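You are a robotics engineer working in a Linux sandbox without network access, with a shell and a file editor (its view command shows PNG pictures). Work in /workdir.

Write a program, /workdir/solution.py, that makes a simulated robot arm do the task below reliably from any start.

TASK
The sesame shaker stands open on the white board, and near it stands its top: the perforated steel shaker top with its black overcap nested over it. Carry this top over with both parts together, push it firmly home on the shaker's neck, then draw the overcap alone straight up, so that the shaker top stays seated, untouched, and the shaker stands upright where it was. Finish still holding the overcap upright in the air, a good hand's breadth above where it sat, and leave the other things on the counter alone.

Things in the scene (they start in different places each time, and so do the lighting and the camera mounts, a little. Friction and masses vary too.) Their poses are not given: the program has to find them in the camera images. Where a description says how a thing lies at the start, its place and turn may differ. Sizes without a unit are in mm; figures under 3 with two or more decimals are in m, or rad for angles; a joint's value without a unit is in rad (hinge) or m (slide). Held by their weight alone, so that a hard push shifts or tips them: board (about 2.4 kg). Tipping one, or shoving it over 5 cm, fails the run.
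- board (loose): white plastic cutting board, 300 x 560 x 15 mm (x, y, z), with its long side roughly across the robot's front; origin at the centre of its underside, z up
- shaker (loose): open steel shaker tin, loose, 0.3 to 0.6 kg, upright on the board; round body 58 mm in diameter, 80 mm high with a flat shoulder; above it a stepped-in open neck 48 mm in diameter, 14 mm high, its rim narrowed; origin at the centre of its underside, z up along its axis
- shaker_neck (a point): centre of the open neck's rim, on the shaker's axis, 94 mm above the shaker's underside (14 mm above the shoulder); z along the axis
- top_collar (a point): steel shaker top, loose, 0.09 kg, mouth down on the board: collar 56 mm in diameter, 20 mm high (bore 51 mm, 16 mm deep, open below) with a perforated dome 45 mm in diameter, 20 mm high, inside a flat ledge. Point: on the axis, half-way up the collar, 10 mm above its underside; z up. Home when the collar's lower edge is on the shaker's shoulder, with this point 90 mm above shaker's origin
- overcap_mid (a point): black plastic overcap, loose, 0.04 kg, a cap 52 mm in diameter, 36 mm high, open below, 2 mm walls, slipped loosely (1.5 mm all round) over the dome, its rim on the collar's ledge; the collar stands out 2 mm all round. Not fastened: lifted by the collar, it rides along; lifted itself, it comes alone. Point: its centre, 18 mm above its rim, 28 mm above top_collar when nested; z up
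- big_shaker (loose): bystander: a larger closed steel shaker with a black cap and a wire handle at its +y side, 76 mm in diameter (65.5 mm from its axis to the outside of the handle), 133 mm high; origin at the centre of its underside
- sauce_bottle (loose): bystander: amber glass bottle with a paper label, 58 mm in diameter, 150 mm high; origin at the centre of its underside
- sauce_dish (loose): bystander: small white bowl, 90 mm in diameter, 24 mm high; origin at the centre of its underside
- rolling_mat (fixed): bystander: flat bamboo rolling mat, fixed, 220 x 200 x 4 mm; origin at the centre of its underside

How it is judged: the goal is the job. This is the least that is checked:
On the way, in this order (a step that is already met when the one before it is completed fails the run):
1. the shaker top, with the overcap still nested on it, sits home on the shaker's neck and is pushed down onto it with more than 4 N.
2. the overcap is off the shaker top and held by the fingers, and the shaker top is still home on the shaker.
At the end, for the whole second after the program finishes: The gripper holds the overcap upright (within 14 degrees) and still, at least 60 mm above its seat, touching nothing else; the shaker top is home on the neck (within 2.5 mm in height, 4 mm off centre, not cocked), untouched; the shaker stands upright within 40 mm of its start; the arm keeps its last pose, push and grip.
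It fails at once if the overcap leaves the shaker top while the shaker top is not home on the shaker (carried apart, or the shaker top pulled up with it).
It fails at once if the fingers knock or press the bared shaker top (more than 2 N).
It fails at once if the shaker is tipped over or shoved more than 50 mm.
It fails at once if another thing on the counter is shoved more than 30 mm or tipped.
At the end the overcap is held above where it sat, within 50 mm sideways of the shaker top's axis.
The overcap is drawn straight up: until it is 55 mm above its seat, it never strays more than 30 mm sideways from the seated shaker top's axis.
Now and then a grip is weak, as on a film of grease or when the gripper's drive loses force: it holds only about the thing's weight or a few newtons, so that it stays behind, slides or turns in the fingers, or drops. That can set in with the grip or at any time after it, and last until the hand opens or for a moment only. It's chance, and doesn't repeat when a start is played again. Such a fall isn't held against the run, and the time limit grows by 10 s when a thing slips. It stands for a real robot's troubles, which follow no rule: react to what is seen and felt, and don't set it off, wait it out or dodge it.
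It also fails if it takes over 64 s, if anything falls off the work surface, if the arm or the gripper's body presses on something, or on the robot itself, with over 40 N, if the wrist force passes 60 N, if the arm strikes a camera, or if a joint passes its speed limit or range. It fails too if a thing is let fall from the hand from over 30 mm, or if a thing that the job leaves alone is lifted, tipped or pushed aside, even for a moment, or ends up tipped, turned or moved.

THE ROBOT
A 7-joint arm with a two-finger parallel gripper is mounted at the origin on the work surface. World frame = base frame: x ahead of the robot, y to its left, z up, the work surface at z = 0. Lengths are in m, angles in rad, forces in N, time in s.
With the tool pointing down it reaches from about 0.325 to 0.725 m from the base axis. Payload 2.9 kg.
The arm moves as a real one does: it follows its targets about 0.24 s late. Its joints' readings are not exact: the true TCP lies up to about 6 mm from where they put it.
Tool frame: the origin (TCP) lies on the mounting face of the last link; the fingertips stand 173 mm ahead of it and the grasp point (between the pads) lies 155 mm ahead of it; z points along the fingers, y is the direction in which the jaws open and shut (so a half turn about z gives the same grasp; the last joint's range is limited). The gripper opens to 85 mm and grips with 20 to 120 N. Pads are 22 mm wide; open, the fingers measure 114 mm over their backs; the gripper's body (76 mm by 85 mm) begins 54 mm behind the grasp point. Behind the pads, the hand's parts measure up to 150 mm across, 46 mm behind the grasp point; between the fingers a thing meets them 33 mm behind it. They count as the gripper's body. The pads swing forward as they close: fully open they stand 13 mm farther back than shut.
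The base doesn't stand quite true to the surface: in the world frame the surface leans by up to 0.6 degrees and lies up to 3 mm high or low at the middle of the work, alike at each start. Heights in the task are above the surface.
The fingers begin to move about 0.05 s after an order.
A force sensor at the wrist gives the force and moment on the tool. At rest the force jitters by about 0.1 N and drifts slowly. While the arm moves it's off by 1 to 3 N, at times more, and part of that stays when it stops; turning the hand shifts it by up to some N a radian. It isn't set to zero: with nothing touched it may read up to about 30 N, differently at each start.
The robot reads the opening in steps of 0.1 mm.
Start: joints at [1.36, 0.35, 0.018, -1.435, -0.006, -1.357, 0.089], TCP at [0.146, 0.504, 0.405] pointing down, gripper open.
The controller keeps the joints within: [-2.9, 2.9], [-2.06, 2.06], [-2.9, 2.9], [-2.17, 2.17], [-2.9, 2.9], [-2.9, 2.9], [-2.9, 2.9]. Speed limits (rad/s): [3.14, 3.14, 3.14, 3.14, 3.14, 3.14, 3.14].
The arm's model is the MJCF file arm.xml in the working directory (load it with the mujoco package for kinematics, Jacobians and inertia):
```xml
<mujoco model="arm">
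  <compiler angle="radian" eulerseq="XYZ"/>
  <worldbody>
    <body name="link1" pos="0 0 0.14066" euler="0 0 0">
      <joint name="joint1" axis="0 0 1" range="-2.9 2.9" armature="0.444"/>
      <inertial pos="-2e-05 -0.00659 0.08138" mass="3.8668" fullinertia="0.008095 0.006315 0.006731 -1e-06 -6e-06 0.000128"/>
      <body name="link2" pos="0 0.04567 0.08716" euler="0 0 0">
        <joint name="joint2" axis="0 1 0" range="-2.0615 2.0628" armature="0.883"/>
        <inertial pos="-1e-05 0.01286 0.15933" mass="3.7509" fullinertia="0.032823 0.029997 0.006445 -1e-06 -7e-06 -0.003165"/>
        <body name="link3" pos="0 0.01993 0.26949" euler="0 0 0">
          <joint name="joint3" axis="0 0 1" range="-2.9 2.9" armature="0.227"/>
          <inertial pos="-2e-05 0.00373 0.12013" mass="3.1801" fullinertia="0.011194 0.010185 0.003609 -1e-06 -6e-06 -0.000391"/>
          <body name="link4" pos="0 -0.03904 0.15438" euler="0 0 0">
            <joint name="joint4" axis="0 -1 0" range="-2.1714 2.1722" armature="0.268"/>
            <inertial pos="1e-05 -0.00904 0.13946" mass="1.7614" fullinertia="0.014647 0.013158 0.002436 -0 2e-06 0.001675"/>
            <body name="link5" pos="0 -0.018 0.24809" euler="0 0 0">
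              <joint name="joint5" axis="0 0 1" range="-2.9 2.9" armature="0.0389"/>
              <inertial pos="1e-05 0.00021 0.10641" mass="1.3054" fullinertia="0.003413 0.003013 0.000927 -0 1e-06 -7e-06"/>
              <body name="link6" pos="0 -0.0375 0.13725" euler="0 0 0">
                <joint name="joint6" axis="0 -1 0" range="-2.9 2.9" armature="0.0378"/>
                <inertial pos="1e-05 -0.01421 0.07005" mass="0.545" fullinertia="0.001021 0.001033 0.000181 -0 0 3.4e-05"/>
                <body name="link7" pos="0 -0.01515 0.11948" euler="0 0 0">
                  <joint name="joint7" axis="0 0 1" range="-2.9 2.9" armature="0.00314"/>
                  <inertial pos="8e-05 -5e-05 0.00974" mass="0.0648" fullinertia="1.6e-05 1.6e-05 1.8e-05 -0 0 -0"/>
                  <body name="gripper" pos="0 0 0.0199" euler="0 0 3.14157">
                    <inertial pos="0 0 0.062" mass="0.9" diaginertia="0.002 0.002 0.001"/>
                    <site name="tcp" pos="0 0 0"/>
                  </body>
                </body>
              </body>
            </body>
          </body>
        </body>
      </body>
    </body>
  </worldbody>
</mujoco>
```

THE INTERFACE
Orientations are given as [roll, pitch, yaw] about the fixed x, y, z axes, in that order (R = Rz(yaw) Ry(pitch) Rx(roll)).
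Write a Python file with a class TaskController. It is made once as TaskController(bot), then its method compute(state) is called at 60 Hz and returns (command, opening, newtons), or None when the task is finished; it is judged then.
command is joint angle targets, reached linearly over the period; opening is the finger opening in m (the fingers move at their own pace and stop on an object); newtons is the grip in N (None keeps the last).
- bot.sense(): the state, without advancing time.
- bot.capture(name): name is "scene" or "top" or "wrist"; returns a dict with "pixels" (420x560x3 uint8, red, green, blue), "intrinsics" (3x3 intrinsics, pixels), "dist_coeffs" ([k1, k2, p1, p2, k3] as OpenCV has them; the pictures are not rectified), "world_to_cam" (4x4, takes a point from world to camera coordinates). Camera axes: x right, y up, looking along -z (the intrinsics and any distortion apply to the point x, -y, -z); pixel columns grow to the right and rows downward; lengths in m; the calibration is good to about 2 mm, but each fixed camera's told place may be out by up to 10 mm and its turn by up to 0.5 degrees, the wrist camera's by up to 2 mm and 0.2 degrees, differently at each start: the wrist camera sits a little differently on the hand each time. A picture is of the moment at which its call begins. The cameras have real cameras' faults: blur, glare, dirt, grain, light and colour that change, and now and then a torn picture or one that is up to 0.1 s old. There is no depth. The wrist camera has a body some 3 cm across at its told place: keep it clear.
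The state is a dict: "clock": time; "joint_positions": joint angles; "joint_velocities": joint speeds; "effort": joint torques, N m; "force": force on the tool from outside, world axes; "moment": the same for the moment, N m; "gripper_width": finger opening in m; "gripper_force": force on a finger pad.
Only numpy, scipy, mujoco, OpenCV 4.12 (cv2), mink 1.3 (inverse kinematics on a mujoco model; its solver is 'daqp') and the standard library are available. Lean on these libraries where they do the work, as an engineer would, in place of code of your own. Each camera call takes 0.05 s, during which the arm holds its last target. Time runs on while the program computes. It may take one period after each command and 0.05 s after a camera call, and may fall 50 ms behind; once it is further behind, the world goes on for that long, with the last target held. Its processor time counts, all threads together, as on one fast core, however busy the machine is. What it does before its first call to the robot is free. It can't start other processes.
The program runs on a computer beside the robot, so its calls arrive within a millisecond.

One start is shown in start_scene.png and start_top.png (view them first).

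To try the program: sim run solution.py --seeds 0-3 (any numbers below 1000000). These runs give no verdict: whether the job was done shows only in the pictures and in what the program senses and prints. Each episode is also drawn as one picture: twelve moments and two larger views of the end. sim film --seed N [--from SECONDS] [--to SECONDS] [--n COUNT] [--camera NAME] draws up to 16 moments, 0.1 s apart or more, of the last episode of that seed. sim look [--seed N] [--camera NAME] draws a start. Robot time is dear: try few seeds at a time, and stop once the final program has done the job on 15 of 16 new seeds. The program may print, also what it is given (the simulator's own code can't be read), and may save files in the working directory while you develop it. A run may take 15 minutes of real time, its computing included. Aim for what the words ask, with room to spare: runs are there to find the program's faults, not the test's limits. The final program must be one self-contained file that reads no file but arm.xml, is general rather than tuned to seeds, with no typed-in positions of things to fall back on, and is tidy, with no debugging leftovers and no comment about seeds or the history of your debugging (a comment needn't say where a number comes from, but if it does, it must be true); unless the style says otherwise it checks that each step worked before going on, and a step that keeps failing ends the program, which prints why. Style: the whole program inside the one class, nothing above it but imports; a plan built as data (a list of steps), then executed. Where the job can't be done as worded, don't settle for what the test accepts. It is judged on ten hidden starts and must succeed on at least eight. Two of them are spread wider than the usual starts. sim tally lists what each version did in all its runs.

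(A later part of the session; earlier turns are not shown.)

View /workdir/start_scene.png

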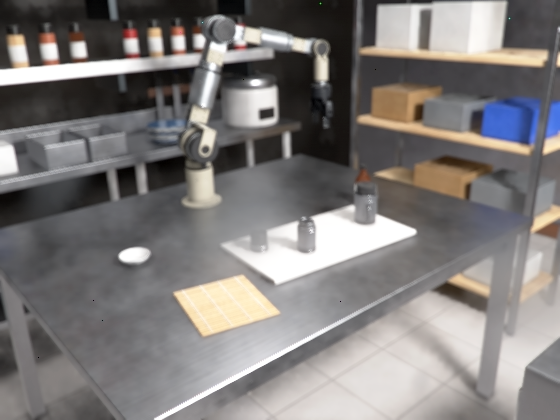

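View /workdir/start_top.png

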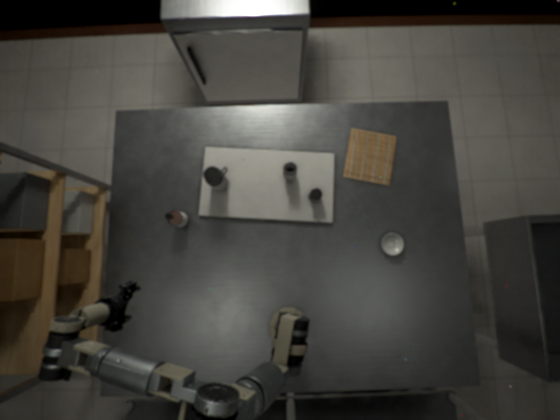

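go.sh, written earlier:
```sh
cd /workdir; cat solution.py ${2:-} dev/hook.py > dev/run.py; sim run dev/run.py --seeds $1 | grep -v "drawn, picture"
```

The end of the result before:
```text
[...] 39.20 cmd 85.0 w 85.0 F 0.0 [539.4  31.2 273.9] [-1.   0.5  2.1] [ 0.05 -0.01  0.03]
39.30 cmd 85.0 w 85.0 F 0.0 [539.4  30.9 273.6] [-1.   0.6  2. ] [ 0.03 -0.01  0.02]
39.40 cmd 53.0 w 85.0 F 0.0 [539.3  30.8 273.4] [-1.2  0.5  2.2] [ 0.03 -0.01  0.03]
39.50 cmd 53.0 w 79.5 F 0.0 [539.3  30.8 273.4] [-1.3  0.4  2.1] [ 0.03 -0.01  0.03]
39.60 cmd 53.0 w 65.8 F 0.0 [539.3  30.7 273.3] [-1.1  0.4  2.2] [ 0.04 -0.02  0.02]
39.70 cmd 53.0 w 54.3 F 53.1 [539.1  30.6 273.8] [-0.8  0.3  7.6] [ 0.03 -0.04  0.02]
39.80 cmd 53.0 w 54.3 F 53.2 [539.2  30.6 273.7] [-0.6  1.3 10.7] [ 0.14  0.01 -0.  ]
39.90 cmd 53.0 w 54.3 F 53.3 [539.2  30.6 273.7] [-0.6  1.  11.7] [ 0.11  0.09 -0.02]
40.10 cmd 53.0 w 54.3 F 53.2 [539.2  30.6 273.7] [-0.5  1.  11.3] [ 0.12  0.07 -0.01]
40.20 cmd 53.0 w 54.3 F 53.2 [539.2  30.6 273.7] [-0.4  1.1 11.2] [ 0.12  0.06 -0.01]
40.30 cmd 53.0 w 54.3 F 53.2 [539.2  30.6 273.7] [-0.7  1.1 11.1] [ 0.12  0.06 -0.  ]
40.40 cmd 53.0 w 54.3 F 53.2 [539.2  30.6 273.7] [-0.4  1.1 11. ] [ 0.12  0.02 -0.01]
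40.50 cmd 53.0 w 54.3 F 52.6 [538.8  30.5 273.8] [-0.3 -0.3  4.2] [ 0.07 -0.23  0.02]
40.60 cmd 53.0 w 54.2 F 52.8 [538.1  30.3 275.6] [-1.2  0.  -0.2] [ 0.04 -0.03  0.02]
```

```bash
cd /workdir; PYTHONPATH=dev python - <<'E'
from ed import edit
edit(("self.SHOULDER + self.NECK, overhead=True)","self.SHOULDER + self.NECK)"),
('''        on_board = self.places["top"][2] < self.places["shaker"][2] + self.SHOULDER / 2
''',''),
(", overhead=on_board)",")"),
(('    def measure(self','        yield from self.move(spot, yaw)'),'''    def measure(self, name, height):
        """Hover over a thing with the open hand and measure its place from close by.
        Coming from elsewhere, take a view with the camera nearly above it on the way."""
        self.opening = self.OPEN
        place, yaw = self.places[name], self.yaws[name]
        spot = place + self.UP * (height + self.LOOK_HEIGHT)
        views = []
        if np.linalg.norm(spot[:2] - self.pose[:2]) > 0.02 or self.pose[2] > self.SURVEY_HEIGHT - 0.001:
            above = np.r_[spot[:2], max(spot[2], self.TRAVEL_HEIGHT)]
            yield from self.rise(above[2])
            yield from self.move(above - 0.07 * np.array([np.cos(yaw), np.sin(yaw), 0.0]), yaw)
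            yield from self.settle(0.0004)
            views.append(self.look())
            yield from self.move(above)
'''),
('''        yield from self.move(spot, yaw)
''','''        yield from self.move(np.r_[spot[:2], self.pose[2]], yaw)
        yield from self.move(spot)
'''),
('''            yield from self.move(above)
''',''),
('''            row += self.edge_match(view, centres[:, None] + turn.apply(points), turn.apply(tangents), "soft", -1).mean(1)
''','''            outline = centres[:, None] + turn.apply(points)
            row += self.edge_match(view, outline, turn.apply(tangents), "soft", -1).mean(1)
'''),
('''        fits = [self.fit(views, "overcap", place - self.UP * drop, self.UP[None]) for drop in (0.0, 0.007, 0.014, 0.022)]
''','''        fits = [self.fit(views, "overcap", place - self.UP * drop, self.UP[None])
                for drop in (0.0, 0.007, 0.014, 0.022)]
'''),
('''    PUSH = 12.0
    DRAW = 0.110
''','''    PUSH = 12.0  # N
    DRAW = 0.110  # overcap's final height above its seat
'''),
)
E
sed -n '/    def measure(self/,/    def off_board/p' solution.py
```

```text
    def measure(self, name, height):
        """Hover over a thing with the open hand and measure its place from close by.
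        Coming from elsewhere, take a view with the camera nearly above it on the way."""
        self.opening = self.OPEN
        place, yaw = self.places[name], self.yaws[name]
        spot = place + self.UP * (height + self.LOOK_HEIGHT)
        views = []
        if np.linalg.norm(spot[:2] - self.pose[:2]) > 0.02 or self.pose[2] > self.SURVEY_HEIGHT - 0.001:
            above = np.r_[spot[:2], max(spot[2], self.TRAVEL_HEIGHT)]
            yield from self.rise(above[2])
            yield from self.move(above - 0.07 * np.array([np.cos(yaw), np.sin(yaw), 0.0]), yaw)
            yield from self.settle(0.0004)
            views.append(self.look())
        yield from self.move(np.r_[spot[:2], self.pose[2]], yaw)
        yield from self.move(spot)
        yield from self.settle()
        views += self.looks()
        starts = [self.locate(views[:2], name, place + self.UP * lift, 0.015, 0.00125, 0)[0]
                  for lift in np.linspace(-0.008, 0.008, 5)]
        found, support = max((self.fit(views, name, start) for start in starts), key=lambda fit: fit[1])
        self.require(support > self.SEEN and abs(found[2] - place[2]) < 0.012,
                     f"the {name} is not where it was expected")
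        self.places[name] = found

    def grip(self, name, spot, grip):
        """Lower the open hand to `spot`, close it, and note where the thing sits in it."""
        if np.linalg.norm(spot - self.pose[:3]) > 0.002:
            yield from self.move(np.r_[spot[:2], self.pose[2]])
            self.require((yield from self.lower(spot[2], 0.07)), "the hand met something on the way down")
            yield from self.settle()
        self.gripped_at = self.pose[2]
        self.opening, self.newtons = grip
        yield from self.wait(0.55)
        if not self.firm():
            yield from self.release()
            raise self.Fault(f"no firm grip on the {name}")
        tcp, axes = self.tool()
        self.held = axes.T @ (self.places[name] - tcp) * (1, 0, 1)  # the pads centre it along y
        views = self.looks()
        self.correct_held(views, name)
        place = tcp + axes @ self.held + self.UP * self.COLLAR * (name == "top")
        self.overcap_held = axes.T @ (self.fit(views, "overcap", place, np.eye(3)[:2])[0] - tcp)

    def correct_held(self, views, name):
        """Note where the camera sees the centred thing along y, so that its mounting error cancels."""
        tcp, axes = self.tool()
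        place, support = self.fit(views, name, tcp + axes @ self.held, axes.T[1:2])
        seen = axes.T @ (place - tcp)
        if support > 0.6 and abs(seen[1]) < 0.004:
            self.held = seen

    def release(self):
        self.opening = self.OPEN
        yield from self.wait(0.35)

    def lift(self, height, speed):
        yield from self.holding(self.move(np.r_[self.pose[:2], height], speed=speed), firmly=True)

    def set_back(self):
        """Lower the weakly held thing to where it was gripped, or until it lands, and let go."""
        self.pose[2] = max(self.tool()[0][2], self.gripped_at)
        yield from self.holding(self.lower(self.gripped_at + 0.035, 0.08),
                                self.lower(self.gripped_at + 0.001, 0.02, 4.0), self.wait(0.3))
        yield from self.release()
        raise self.Fault("the grip was weak")

    def lost(self):
        return self.state["gripper_width"] < self.opening + 0.0003 and self.state["gripper_force"] < 3.0

    def firm(self):
        return self.state["gripper_force"] > 0.4 * self.newtons

    def holding(self, *motions, firmly=False):
        """Run the motions; stop and open the hand as soon as the thing has left it.
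        With `firmly`, set the thing back as soon as the grip weakens."""
        for _ in itertools.chain(*motions):
            if self.lost():
                self.pose[2] = max(self.pose[2], self.tool()[0][2])
                yield from self.release()
                raise self.Fault("it slipped out of the fingers")
            if firmly and not self.firm():
                yield from self.set_back()
            yield

    def slide(self):
        """How far the overcap is seen to have slid down in the fingers since they closed."""
        tcp, axes = self.tool()
        place, views = tcp + axes @ self.overcap_held, self.looks()
        fits = [self.fit(views, "overcap", place - self.UP * drop, self.UP[None])
                for drop in (0.0, 0.007, 0.014, 0.022)]
        now, support = max(fits, key=lambda result: result[1])
        return place[2] - (now if support > max(fits[0][1] + 0.25, 0.5) else fits[0][0])[2]

    def home(self):
        """The TCP at which the held top sits home."""
        axes = Rotation.from_euler("xyz", [np.pi, 0.0, self.yaws["shaker"]])
        return self.places["shaker"] + self.UP * self.SHOULDER - axes.apply(self.held)

    def on_shaker(self):
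        offset = self.places["top"] - self.places["shaker"] - self.UP * self.SHOULDER
        return np.linalg.norm(offset[:2]) < 0.006 and abs(offset[2]) < 0.007

    def expect_top_on_shaker(self):
        self.places["top"] = self.places["shaker"] + self.UP * self.SHOULDER
        self.yaws["top"] = self.yaws["shaker"]

    def press(self, zero, floor):
        """Go down until the push has stood for a moment, or the TCP is at height `floor`."""
        heights = collections.deque(maxlen=24)
        for _ in range(6 * self.RATE):
            force, height = (self.wrench(3) - zero)[:3], self.tool()[0][2]
            if force[2] > 0.7 * self.PUSH:
                heights.append(height)
            else:
                heights.clear()
            if height < floor or (len(heights) == heights.maxlen and heights[0] - height < 0.0004):
                return
            sideways = force[:2] - np.clip(force[:2], -0.8, 0.8)
            down = 0.011 if force[2] < 3.0 else 0.0004 * (self.PUSH - force[2])
            self.pose[:3] += np.r_[0.0005 * sideways, -down] / self.RATE
            yield from self.track()
        raise self.Fault("the push does not build up")

    def ease_off(self):
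        yield from self.move(np.r_[self.pose[:2], self.tool()[0][2]])
        yield from self.wait(0.35)

    def clear_yaw(self, name, preferred):
        """A yaw that keeps fingers and camera clear of the neighbours and of whatever stands
        beside the board, and that shows the thing against the board if it can."""
        place = self.places[name]
        low = name == "top"  # over the shaker, the hand is above the top and the camera above everything
        others = [(self.places["big shaker"], 0.055, True)] + [(self.places["shaker"], 0.03, False)] * low
        for axis, sign in itertools.product((0, 1), (1, -1)):
            beside = self.board_turn.inv().apply(place - self.board)
            beside[axis] = sign * (self.BOARD_HALF[axis] + 0.03)
            others.append((self.board + self.board_turn.apply(beside), 0.02, low))
        yaws = np.arctan2(place[1], place[0]) + np.linspace(-2.4, 2.4, 97)
        ahead = np.c_[np.cos(yaws), np.sin(yaws), 0 * yaws]
        room = np.full(len(yaws), 0.035)
        for centre, radius, tall in others:
            x, y = ahead @ (centre - place), np.cross(ahead, centre - place)[:, 2]
            gap = np.hypot(x, np.maximum(np.abs(y) - 0.057, 0.0))
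            if tall:
                gap = np.minimum(gap, np.hypot(x - 0.084, y - 0.021))
            room = np.minimum(room, gap - 0.02 - radius)
        backdrop = np.maximum(self.off_board(place - 0.1 * ahead), 0.0) * (not low)
        return yaws[np.argmax(room - 0.25 * backdrop - 0.004 * np.abs(yaws - preferred))]

    def off_board(self, points):
```

```bash
cd /workdir; PYTHONPATH=dev python - <<'E'
from ed import edit
edit(('''        yield from self.move(np.r_[spot[:2], self.pose[2]], yaw)
''','''        yield from self.rise(spot[2])
        yield from self.move(np.r_[spot[:2], self.pose[2]], yaw)
'''),
('''        raise self.Fault("the push does not build up")
''',''),
('''        """Go down until the push has stood for a moment, or the TCP is at height `floor`."""''',
'''        """Go down until the push has stood for a moment, the TCP is at height `floor`, or time is up."""'''),
('''        if abs(height) > (0.007 if self.faults["push home"] else 0.004):  # a fresh grip rules out a slide
            yield from self.release()
            raise self.Fault("the push did not end at home")
''','''        tolerance = 0.007 if self.faults["push home"] else 0.004  # a fresh grip rules out a slide
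        if abs(height) > tolerance or force[2] < 0.6 * self.PUSH:
            yield from self.release()
            raise self.Fault("the top was not pushed firmly at its home height")
'''),
)
E
awk 'length>120' solution.py; sim run solution.py --seeds 100-107
```

```text
seed 100: ran (30.24 s, 1.76 s of it while the program computed)
  peaks (forces smoothed over 0.04 s; joint_speed as a share of its limit): {'wrist_N': 13.22, 'joint_speed': 0.38}
  printed:
    23.4 s: pushed with 14 N, +0.3 mm from the expected height
    28.9 s: done: the top is home and the overcap is held above it
seed 101: ran (30.98 s, 2.0 s of it while the program computed)
  peaks (forces smoothed over 0.04 s; joint_speed as a share of its limit): {'wrist_N': 14.93, 'joint_speed': 0.51}
  printed:
    24.2 s: pushed with 15 N, -0.7 mm from the expected height
    29.7 s: done: the top is home and the overcap is held above it
seed 102: ran (30.02 s, 1.74 s of it while the program computed)
  peaks (forces smoothed over 0.04 s; joint_speed as a share of its limit): {'wrist_N': 17.39, 'joint_speed': 0.44}
  printed:
    23.3 s: pushed with 18 N, -1.1 mm from the expected height
    28.7 s: done: the top is home and the overcap is held above it
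seed 103: ran (33.56 s, 1.57 s of it while the program computed)
  peaks (forces smoothed over 0.04 s; joint_speed as a share of its limit): {'wrist_N': 13.76, 'joint_speed': 0.71}
  printed:
    26.8 s: pushed with 14 N, -0.4 mm from the expected height
    32.3 s: done: the top is home and the overcap is held above it
seed 104: ran (31.65 s, 1.22 s of it while the program computed)
  peaks (forces smoothed over 0.04 s; joint_speed as a share of its limit): {'wrist_N': 15.81, 'joint_speed': 0.53}
  printed:
    24.9 s: pushed with 16 N, -0.3 mm from the expected height
    30.4 s: done: the top is home and the overcap is held above it
seed 105: ran (34.31 s, 1.89 s of it while the program computed)
  peaks (forces smoothed over 0.04 s; joint_speed as a share of its limit): {'wrist_N': 15.34, 'joint_speed': 0.39}
  printed:
    27.6 s: pushed with 15 N, -0.4 mm from the expected height
    33.0 s: done: the top is home and the overcap is held above it
seed 106: ran (31.12 s, 1.46 s of it while the program computed)
  peaks (forces smoothed over 0.04 s; joint_speed as a share of its limit): {'wrist_N': 22.25, 'joint_speed': 0.68}
  printed:
    24.4 s: pushed with 22 N, -0.4 mm from the expected height
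    29.8 s: done: the top is home and the overcap is held above it
seed 107: ran (31.42 s, 1.43 s of it while the program computed)
  peaks (forces smoothed over 0.04 s; joint_speed as a share of its limit): {'wrist_N': 19.12, 'joint_speed': 0.52}
  printed:
    24.7 s: pushed with 19 N, -0.8 mm from the expected height
    30.1 s: done: the top is home and the overcap is held above it
seed 100 drawn, picture: /workdir/pics/film_42_100.png
seed 101 drawn, picture: /workdir/pics/film_42_101.png
seed 102 drawn, picture: /workdir/pics/film_42_102.png
seed 103 drawn, picture: /workdir/pics/film_42_103.png
seed 104 drawn, picture: /workdir/pics/film_42_104.png
seed 105 drawn, picture: /workdir/pics/film_42_105.png
seed 106 drawn, picture: /workdir/pics/film_42_106.png
seed 107 drawn, picture: /workdir/pics/film_42_107.png
8 run
```

```bash
cd /workdir; cat > dev/ends.py <<'E'
import cv2,numpy as np,glob,sys,os
t=[]
for s in range(int(sys.argv[1]),int(sys.argv[2])+1):
    im=cv2.imread(max(glob.glob(f'pics/film_*_{s}.png'),key=os.path.getmtime))
    w=im[675+130:675+350,180:480]; a=im[0:225,0:300][40:160,80:260]; z=im[450:675,900:1200][40:160,80:260]
    r=lambda x:cv2.resize(x,(330,220),interpolation=cv2.INTER_CUBIC)
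    x=np.hstack([r(a),r(z),w]); cv2.putText(x,str(s),(5,20),0,.7,(0,255,255),2); t.append(x)
cv2.imwrite('m.png',np.vstack([np.hstack(t[i:i+2]) for i in range(0,len(t),2)]))
E
python dev/ends.py 100 107
```

View /workdir/m.png

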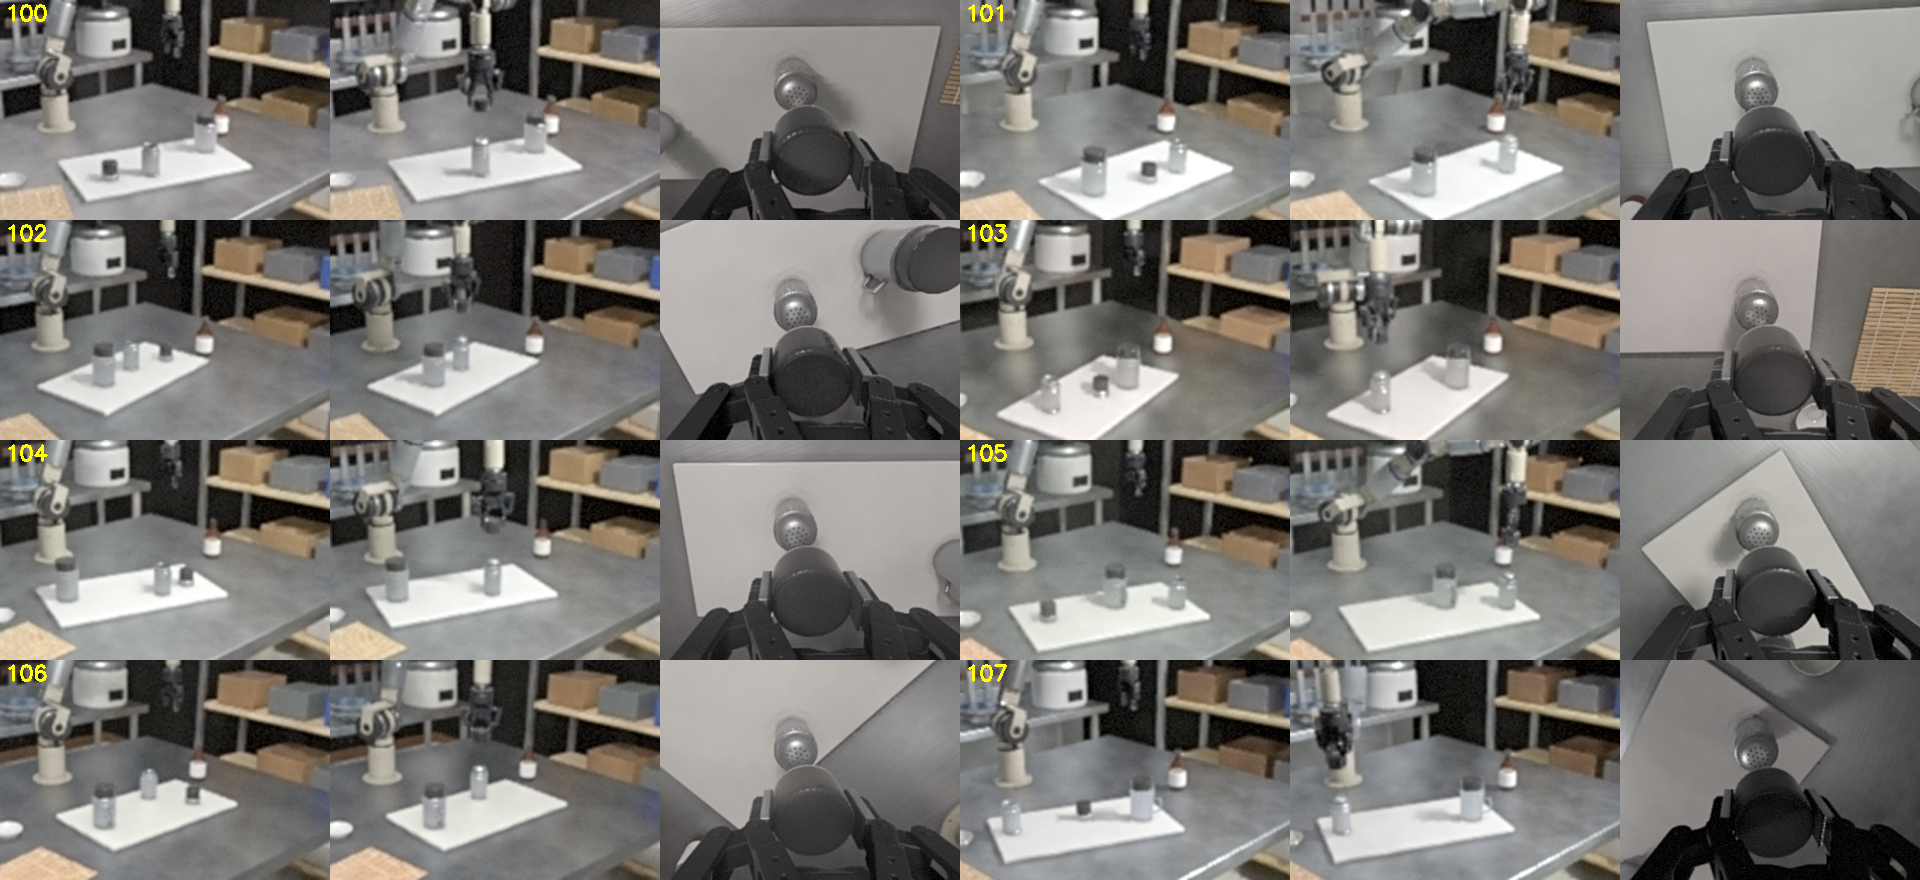

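```bash
cd /workdir; sim run solution.py --seeds 108-115 | grep -v drawn; python dev/ends.py 108 115
```

View /workdir/m.png

```text
seed 108: ran (30.87 s, 2.21 s of it while the program computed)
  peaks (forces smoothed over 0.04 s; joint_speed as a share of its limit): {'wrist_N': 19.04, 'joint_speed': 0.33}
  printed:
    24.1 s: pushed with 19 N, -0.0 mm from the expected height
    29.6 s: done: the top is home and the overcap is held above it
seed 109: ran (34.69 s, 1.24 s of it while the program computed)
  peaks (forces smoothed over 0.04 s; joint_speed as a share of its limit): {'wrist_N': 16.85, 'joint_speed': 0.54}
  printed:
    17.9 s: grip collar failed: no firm grip on the top
    28.0 s: pushed with 17 N, +1.6 mm from the expected height
    33.4 s: done: the top is home and the overcap is held above it
seed 110: ran (30.45 s, 1.83 s of it while the program computed)
  peaks (forces smoothed over 0.04 s; joint_speed as a share of its limit): {'wrist_N': 15.92, 'joint_speed': 0.33}
  printed:
    23.7 s: pushed with 16 N, -0.3 mm from the expected height
    29.1 s: done: the top is home and the overcap is held above it
seed 111: ran (32.17 s, 2.36 s of it while the program computed)
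  peaks (forces smoothed over 0.04 s; joint_speed as a share of its limit): {'wrist_N': 16.92, 'joint_speed': 0.45}
  printed:
    25.4 s: pushed with 18 N, -0.9 mm from the expected height
    30.9 s: done: the top is home and the overcap is held above it
seed 112: ran (31.8 s, 1.45 s of it while the program computed)
  peaks (forces smoothed over 0.04 s; joint_speed as a share of its limit): {'wrist_N': 13.82, 'joint_speed': 0.42}
  printed:
    25.0 s: pushed with 14 N, -0.8 mm from the expected height
    30.5 s: done: the top is home and the overcap is held above it
seed 113: ran (32.22 s, 1.04 s of it while the program computed)
  peaks (forces smoothed over 0.04 s; joint_speed as a share of its limit): {'wrist_N': 14.35, 'joint_speed': 0.48}
  printed:
    25.4 s: pushed with 15 N, +1.0 mm from the expected height
    30.9 s: done: the top is home and the overcap is held above it
seed 114: ran (39.46 s, 1.56 s of it while the program computed)
  peaks (forces smoothed over 0.04 s; joint_speed as a share of its limit): {'wrist_N': 16.35, 'joint_speed': 0.69}
  printed:
    25.5 s: pushed with 16 N, -0.5 mm from the expected height
    32.1 s: draw overcap failed: the grip was weak
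    38.2 s: done: the top is home and the overcap is held above it
seed 115: ran (39.4 s, 1.58 s of it while the program computed)
  peaks (forces smoothed over 0.04 s; joint_speed as a share of its limit): {'wrist_N': 15.8, 'joint_speed': 0.4}
  printed:
    18.6 s: raise top failed: the grip was weak
    22.5 s: test lift failed: the grip was weak
    32.7 s: pushed with 16 N, +1.0 mm from the expected height
    38.1 s: done: the top is home and the overcap is held above it
8 run
```

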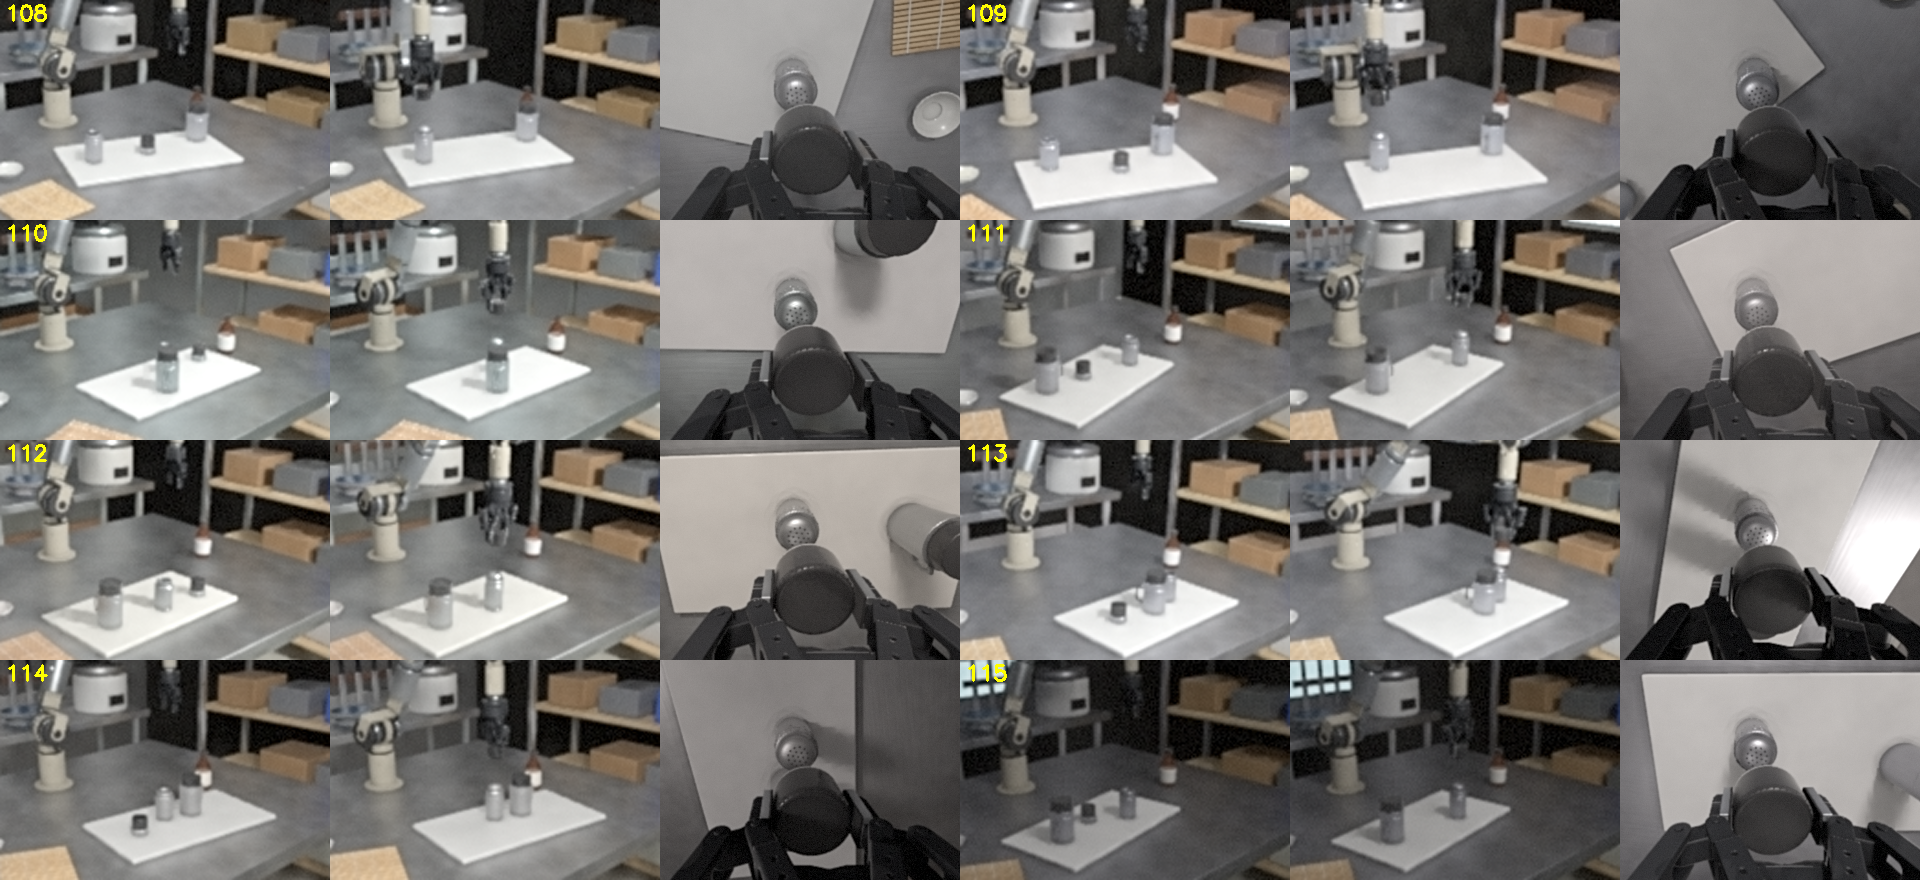

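```bash
cd /workdir; sim tally | tail -40; grep -n -i -E "seed|note\(|debug|pickle|open\(" solution.py; python -c "
import ast;t=ast.parse(open('solution.py').read());print([type(n).__name__ for n in t.body])"; wc -l solution.py
```

```text
versions 1-2: 7 runs
version 3, dev/run.py: 2 runs, on seeds 2-3; peak wrist force 17 N, highest fall 2 mm, largest shift of a thing to be left alone 1 mm
version 4, dev/run.py: 4 runs, on seeds 10-13; peak wrist force 17 N, highest fall 1 mm, largest shift of a thing to be left alone 1 mm
version 5, dev/run.py: 4 runs, on seeds 10,12,14-15; peak wrist force 19 N, highest fall 1 mm, largest shift of a thing to be left alone 1 mm
version 6, dev/run.py: 3 runs, on seeds 20-22; peak wrist force 31 N, highest fall 83 mm, largest shift of a thing to be left alone 5 mm
version 7, dev/run.py: 1 runs, on seeds 22; peak wrist force 2 N, highest fall 0 mm, largest shift of a thing to be left alone 0 mm
version 8, dev/run.py: 3 runs, on seeds 22-24; peak wrist force 60 N, highest fall 124 mm, largest shift of a thing to be left alone 43 mm
version 9, dev/run.py: 1 runs, on seeds 22; peak wrist force 2 N, highest fall 0 mm, largest shift of a thing to be left alone 0 mm
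version 10, dev/run.py: 1 runs, on seeds 22; peak wrist force 2 N, highest fall 0 mm, largest shift of a thing to be left alone 0 mm
version 11, dev/run.py: 6 runs, on seeds 22,30-34; peak wrist force 20 N, highest fall 0 mm, largest shift of a thing to be left alone 0 mm
version 12, dev/run.py: 1 runs, on seeds 40; peak wrist force 19 N, highest fall 6 mm, largest shift of a thing to be left alone 5 mm
version 13, dev/run.py: 1 runs, on seeds 41; peak wrist force 14 N, highest fall 85 mm, largest shift of a thing to be left alone 0 mm
version 14, solution.py as it stands: 16 runs, on seeds 100-115; peak wrist force 22 N, highest fall 21 mm, largest shift of a thing to be left alone 0 mm
['Import', 'Import', 'Import', 'Import', 'Import', 'Import', 'ImportFrom', 'ImportFrom', 'ClassDef']
671 solution.py
```

```bash
cd /workdir; a=$(sim film --seed 114 --from 28.2 --to 32.2 --n 16 --camera wrist | awk '{print $2}'); b=$(sim film --seed 115 --from 17.0 --to 18.6 --n 16 --camera wrist | awk '{print $2}'); python -c "
import cv2,numpy as np
o=[]
for f in ('$a','$b'):
    im=cv2.imread(f); h,w=im.shape[0]//4,im.shape[1]//4
    t=[]
    for i in range(16):
        c=im[i//4*h:(i//4+1)*h,i%4*w:(i%4+1)*w]; x=cv2.resize(c[85:205,115:215],None,fx=2.2,fy=2.2,interpolation=2); x[:16,:90]=c[:16,:90]; t.append(x)
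    o+=[np.hstack(t[:8]),np.hstack(t[8:])]
cv2.imwrite('m.png',(255*(np.vstack(o)/255)**.7).astype('uint8'))"
```

View /workdir/m.png

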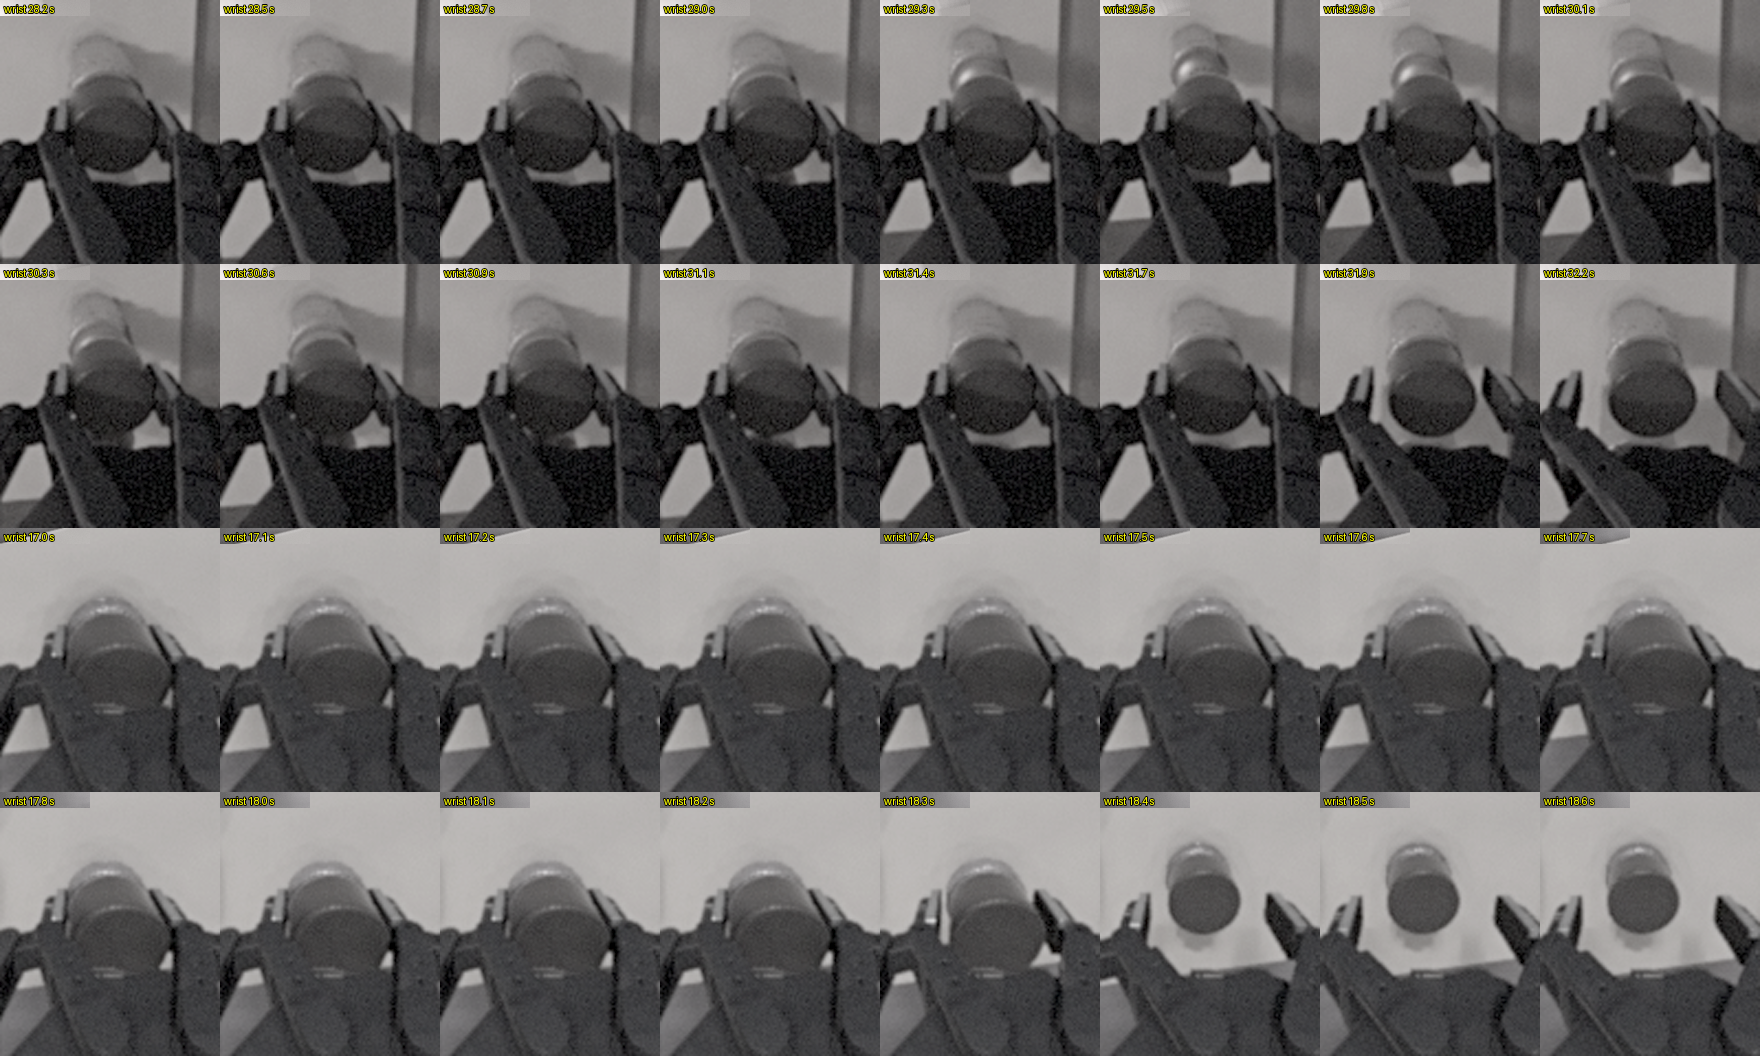

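```bash
cd /workdir; PYTHONPATH=dev python - <<'E'
from ed import edit
edit((('        self.pose[2] = max(self.tool()[0][2], self.gripped_at)','        yield from self.release()\n        raise self.Fault("the grip was weak")'),
'''        self.pose[2] = max(self.tool()[0][2], self.gripped_at)
        most_slide = 0.025 if self.overcap_handled else 0.012
        near = np.r_[self.pose[:2], min(self.pose[2], self.gripped_at + most_slide)]
        yield from self.holding(self.move(near, speed=0.1), self.settle(0.0006))
        yield from self.holding(self.press(self.wrench(), self.gripped_at + 0.002), self.ease_off())
'''),
(('    def lower(','    def wait('),'''    def lower(self, height):
        """Go straight down to `height`; stop short on meeting something."""
        zero = self.wrench()
        for _ in self.move(np.r_[self.pose[:2], height], speed=0.07):
            if self.wrench(3)[2] - zero[2] > 8.0:
                self.pose[2] = self.tool()[0][2] + 0.001
                raise self.Fault("the hand met something on the way down")
            yield

'''),
('''            self.require((yield from self.lower(spot[2], 0.07)), "the hand met something on the way down")
''','''            yield from self.lower(spot[2])
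'''),
)
E
sed 's/__EVENTS__/[("raise top",.28,3.0,.0024),("draw overcap",1.1,.25,.0019)]/' dev/inj2.py > dev/i1.py; bash dev/go.sh 115,42 dev/i1.py; sim tally | tail -1
```

```text
seed 115: ran (45.15 s, 0.68 s of it while the program computed)
  peaks (forces smoothed over 0.04 s; joint_speed as a share of its limit): {'wrist_N': 15.41, 'joint_speed': 0.4}
  printed:
    16.82 INJECT ('raise top', 0.28, 3.0, 0.0024) [ 0.4871 -0.0227  0.2097]
    19.7 s: raise top failed: the grip was weak
    29.7 s: pushed with 16 N, +1.4 mm from the expected height
    33.43 INJECT ('draw overcap', 1.1, 0.25, 0.0019) [0.5499 0.0973 0.3325]
    37.6 s: draw overcap failed: the grip was weak
    43.9 s: done: the top is home and the overcap is held above it
    saved 98c679
seed 42: ran (51.99 s, 1.32 s of it while the program computed)
  peaks (forces smoothed over 0.04 s; joint_speed as a share of its limit): {'wrist_N': 15.75, 'joint_speed': 0.71}
  printed:
    18.98 INJECT ('raise top', 0.28, 3.0, 0.0024) [ 0.5061 -0.07    0.2105]
    21.8 s: raise top failed: the grip was weak
    32.7 s: pushed with 16 N, +0.8 mm from the expected height
    36.40 INJECT ('draw overcap', 1.1, 0.25, 0.0019) [ 0.5052 -0.1981  0.337 ]
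    40.5 s: draw overcap failed: the grip was weak
    44.2 s: grip overcap failed: no firm grip on the overcap
    50.6 s: done: the top is home and the overcap is held above it
    saved 784202
2 run
The program as it stands hasn't run.
```

```bash
cd /workdir; sim tally | tail -2 | head -1; sim run solution.py --seeds 200-207 | grep -v drawn; python dev/ends.py 200 207
```

View /workdir/m.png

```text
version 15, dev/run.py: 2 runs, on seeds 42,115; peak wrist force 16 N, highest fall 1 mm, largest shift of a thing to be left alone 0 mm
seed 200: ran (34.31 s, 1.99 s of it while the program computed)
  peaks (forces smoothed over 0.04 s; joint_speed as a share of its limit): {'wrist_N': 17.02, 'joint_speed': 0.32}
  printed:
    23.2 s: pushed with 17 N, +0.1 mm from the expected height
    27.0 s: draw overcap failed: the grip was weak
    33.0 s: done: the top is home and the overcap is held above it
seed 201: ran (32.9 s, 1.98 s of it while the program computed)
  peaks (forces smoothed over 0.04 s; joint_speed as a share of its limit): {'wrist_N': 16.59, 'joint_speed': 0.35}
  printed:
    26.1 s: pushed with 17 N, -0.1 mm from the expected height
    31.6 s: done: the top is home and the overcap is held above it
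seed 202: ran (30.9 s, 2.15 s of it while the program computed)
  peaks (forces smoothed over 0.04 s; joint_speed as a share of its limit): {'wrist_N': 18.54, 'joint_speed': 0.44}
  printed:
    24.1 s: pushed with 19 N, +0.3 mm from the expected height
    29.6 s: done: the top is home and the overcap is held above it
seed 203: ran (34.4 s, 1.88 s of it while the program computed)
  peaks (forces smoothed over 0.04 s; joint_speed as a share of its limit): {'wrist_N': 14.93, 'joint_speed': 0.43}
  printed:
    27.6 s: pushed with 16 N, -0.2 mm from the expected height
    33.1 s: done: the top is home and the overcap is held above it
seed 204: ran (32.32 s, 1.37 s of it while the program computed)
  peaks (forces smoothed over 0.04 s; joint_speed as a share of its limit): {'wrist_N': 20.33, 'joint_speed': 0.58}
  printed:
    25.6 s: pushed with 21 N, +0.2 mm from the expected height
    31.0 s: done: the top is home and the overcap is held above it
seed 205: ran (32.85 s, 1.22 s of it while the program computed)
  peaks (forces smoothed over 0.04 s; joint_speed as a share of its limit): {'wrist_N': 12.8, 'joint_speed': 0.45}
  printed:
    26.1 s: pushed with 13 N, -0.9 mm from the expected height
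    31.6 s: done: the top is home and the overcap is held above it
seed 206: ran (34.05 s, 1.28 s of it while the program computed)
  peaks (forces smoothed over 0.04 s; joint_speed as a share of its limit): {'wrist_N': 16.58, 'joint_speed': 0.38}
  printed:
    23.0 s: pushed with 17 N, +0.9 mm from the expected height
    26.7 s: draw overcap failed: the grip was weak
    32.8 s: done: the top is home and the overcap is held above it
seed 207: ran (31.38 s, 1.43 s of it while the program computed)
  peaks (forces smoothed over 0.04 s; joint_speed as a share of its limit): {'wrist_N': 17.85, 'joint_speed': 0.59}
  printed:
    24.6 s: pushed with 19 N, +1.6 mm from the expected height
    30.1 s: done: the top is home and the overcap is held above it
8 run
```

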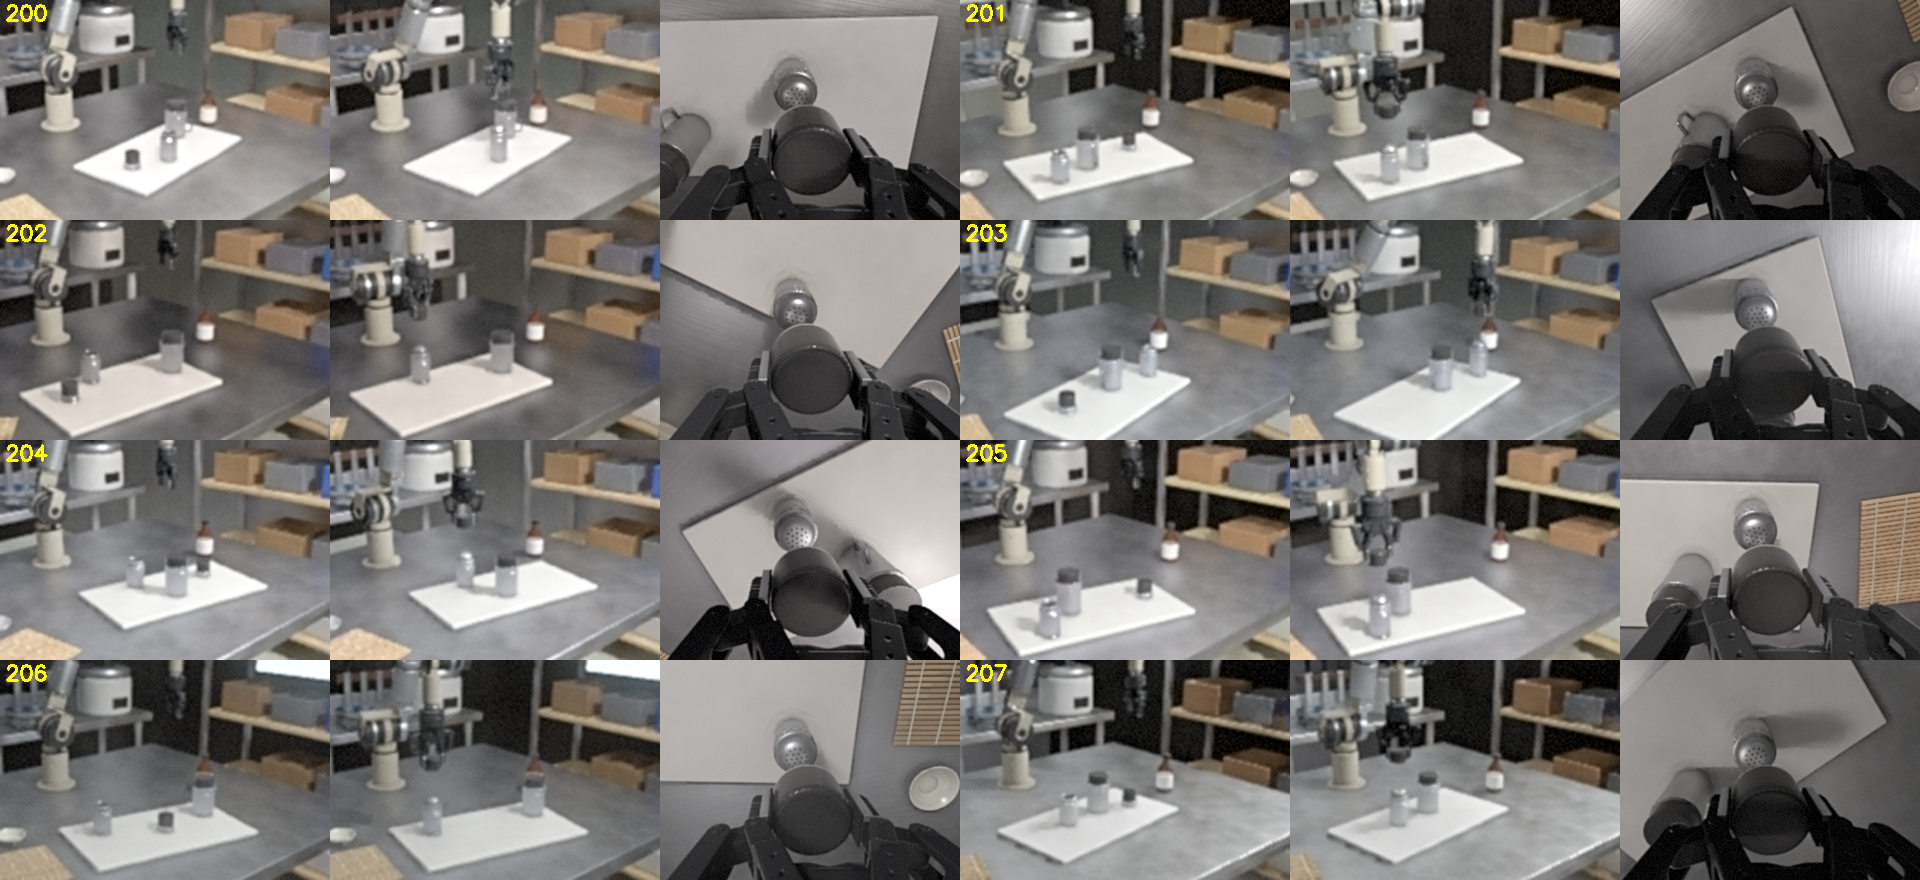

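```bash
cd /workdir; sim run solution.py --seeds 208-215 | grep -v drawn; python dev/ends.py 208 215; sim tally | tail -1; awk 'length>120' solution.py
```

View /workdir/m.png

```text
seed 208: ran (31.47 s, 1.68 s of it while the program computed)
  peaks (forces smoothed over 0.04 s; joint_speed as a share of its limit): {'wrist_N': 16.68, 'joint_speed': 0.57}
  printed:
    24.7 s: pushed with 17 N, +0.0 mm from the expected height
    30.2 s: done: the top is home and the overcap is held above it
seed 209: ran (30.76 s, 1.49 s of it while the program computed)
  peaks (forces smoothed over 0.04 s; joint_speed as a share of its limit): {'wrist_N': 14.31, 'joint_speed': 0.51}
  printed:
    24.0 s: pushed with 15 N, -0.1 mm from the expected height
    29.5 s: done: the top is home and the overcap is held above it
seed 210: ran (32.37 s, 1.51 s of it while the program computed)
  peaks (forces smoothed over 0.04 s; joint_speed as a share of its limit): {'wrist_N': 16.34, 'joint_speed': 0.7}
  printed:
    25.6 s: pushed with 17 N, -0.9 mm from the expected height
    31.1 s: done: the top is home and the overcap is held above it
seed 211: ran (33.17 s, 1.57 s of it while the program computed)
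  peaks (forces smoothed over 0.04 s; joint_speed as a share of its limit): {'wrist_N': 14.89, 'joint_speed': 0.53}
  printed:
    26.4 s: pushed with 15 N, +0.1 mm from the expected height
    31.9 s: done: the top is home and the overcap is held above it
seed 212: ran (30.42 s, 1.38 s of it while the program computed)
  peaks (forces smoothed over 0.04 s; joint_speed as a share of its limit): {'wrist_N': 18.19, 'joint_speed': 0.49}
  printed:
    23.7 s: pushed with 18 N, -0.4 mm from the expected height
    29.1 s: done: the top is home and the overcap is held above it
seed 213: ran (41.93 s, 1.39 s of it while the program computed)
  peaks (forces smoothed over 0.04 s; joint_speed as a share of its limit): {'wrist_N': 15.26, 'joint_speed': 0.36}
  printed:
    26.0 s: pushed with 14 N, -0.3 mm from the expected height
    34.3 s: draw overcap failed: the grip was weak
    40.6 s: done: the top is home and the overcap is held above it
seed 214: ran (32.4 s, 1.38 s of it while the program computed)
  peaks (forces smoothed over 0.04 s; joint_speed as a share of its limit): {'wrist_N': 16.44, 'joint_speed': 0.41}
  printed:
    25.6 s: pushed with 17 N, -0.6 mm from the expected height
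    31.1 s: done: the top is home and the overcap is held above it
seed 215: ran (34.55 s, 1.25 s of it while the program computed)
  peaks (forces smoothed over 0.04 s; joint_speed as a share of its limit): {'wrist_N': 17.84, 'joint_speed': 0.37}
  printed:
    23.5 s: pushed with 18 N, -0.0 mm from the expected height
    27.3 s: draw overcap failed: the grip was weak
    33.2 s: done: the top is home and the overcap is held above it
8 run
version 16, solution.py as it stands: 16 runs, on seeds 200-215; peak wrist force 20 N, highest fall 1 mm, largest shift of a thing to be left alone 0 mm
```

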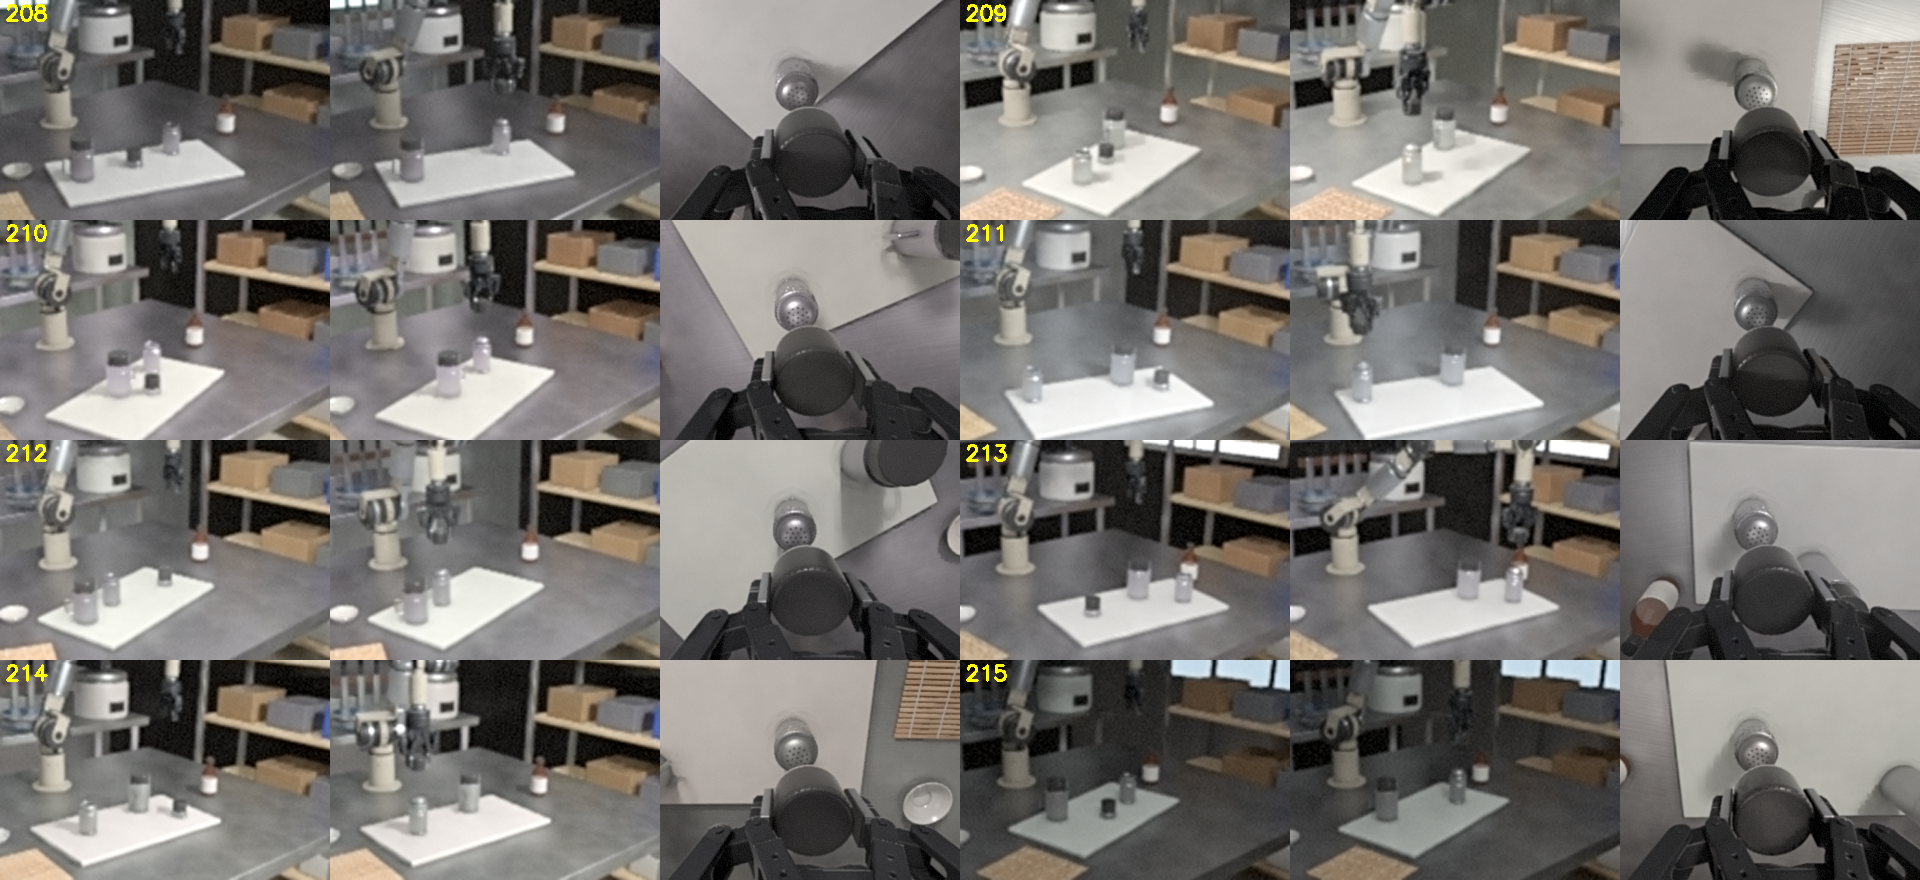

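```bash
cd /workdir; sim tally | tail -3; grep -n -i -E "seed|note\(|debug|pickle|open\(" solution.py; python -c "
import ast;print([type(n).__name__ for n in ast.parse(open('solution.py').read()).body])"
```

```text
version 14, solution.py: 16 runs, on seeds 100-115; peak wrist force 22 N, highest fall 21 mm, largest shift of a thing to be left alone 0 mm
version 15, dev/run.py: 2 runs, on seeds 42,115; peak wrist force 16 N, highest fall 1 mm, largest shift of a thing to be left alone 0 mm
version 16, solution.py as it stands: 16 runs, on seeds 200-215; peak wrist force 20 N, highest fall 1 mm, largest shift of a thing to be left alone 0 mm
['Import', 'Import', 'Import', 'Import', 'Import', 'Import', 'ImportFrom', 'ImportFrom', 'ClassDef']
```

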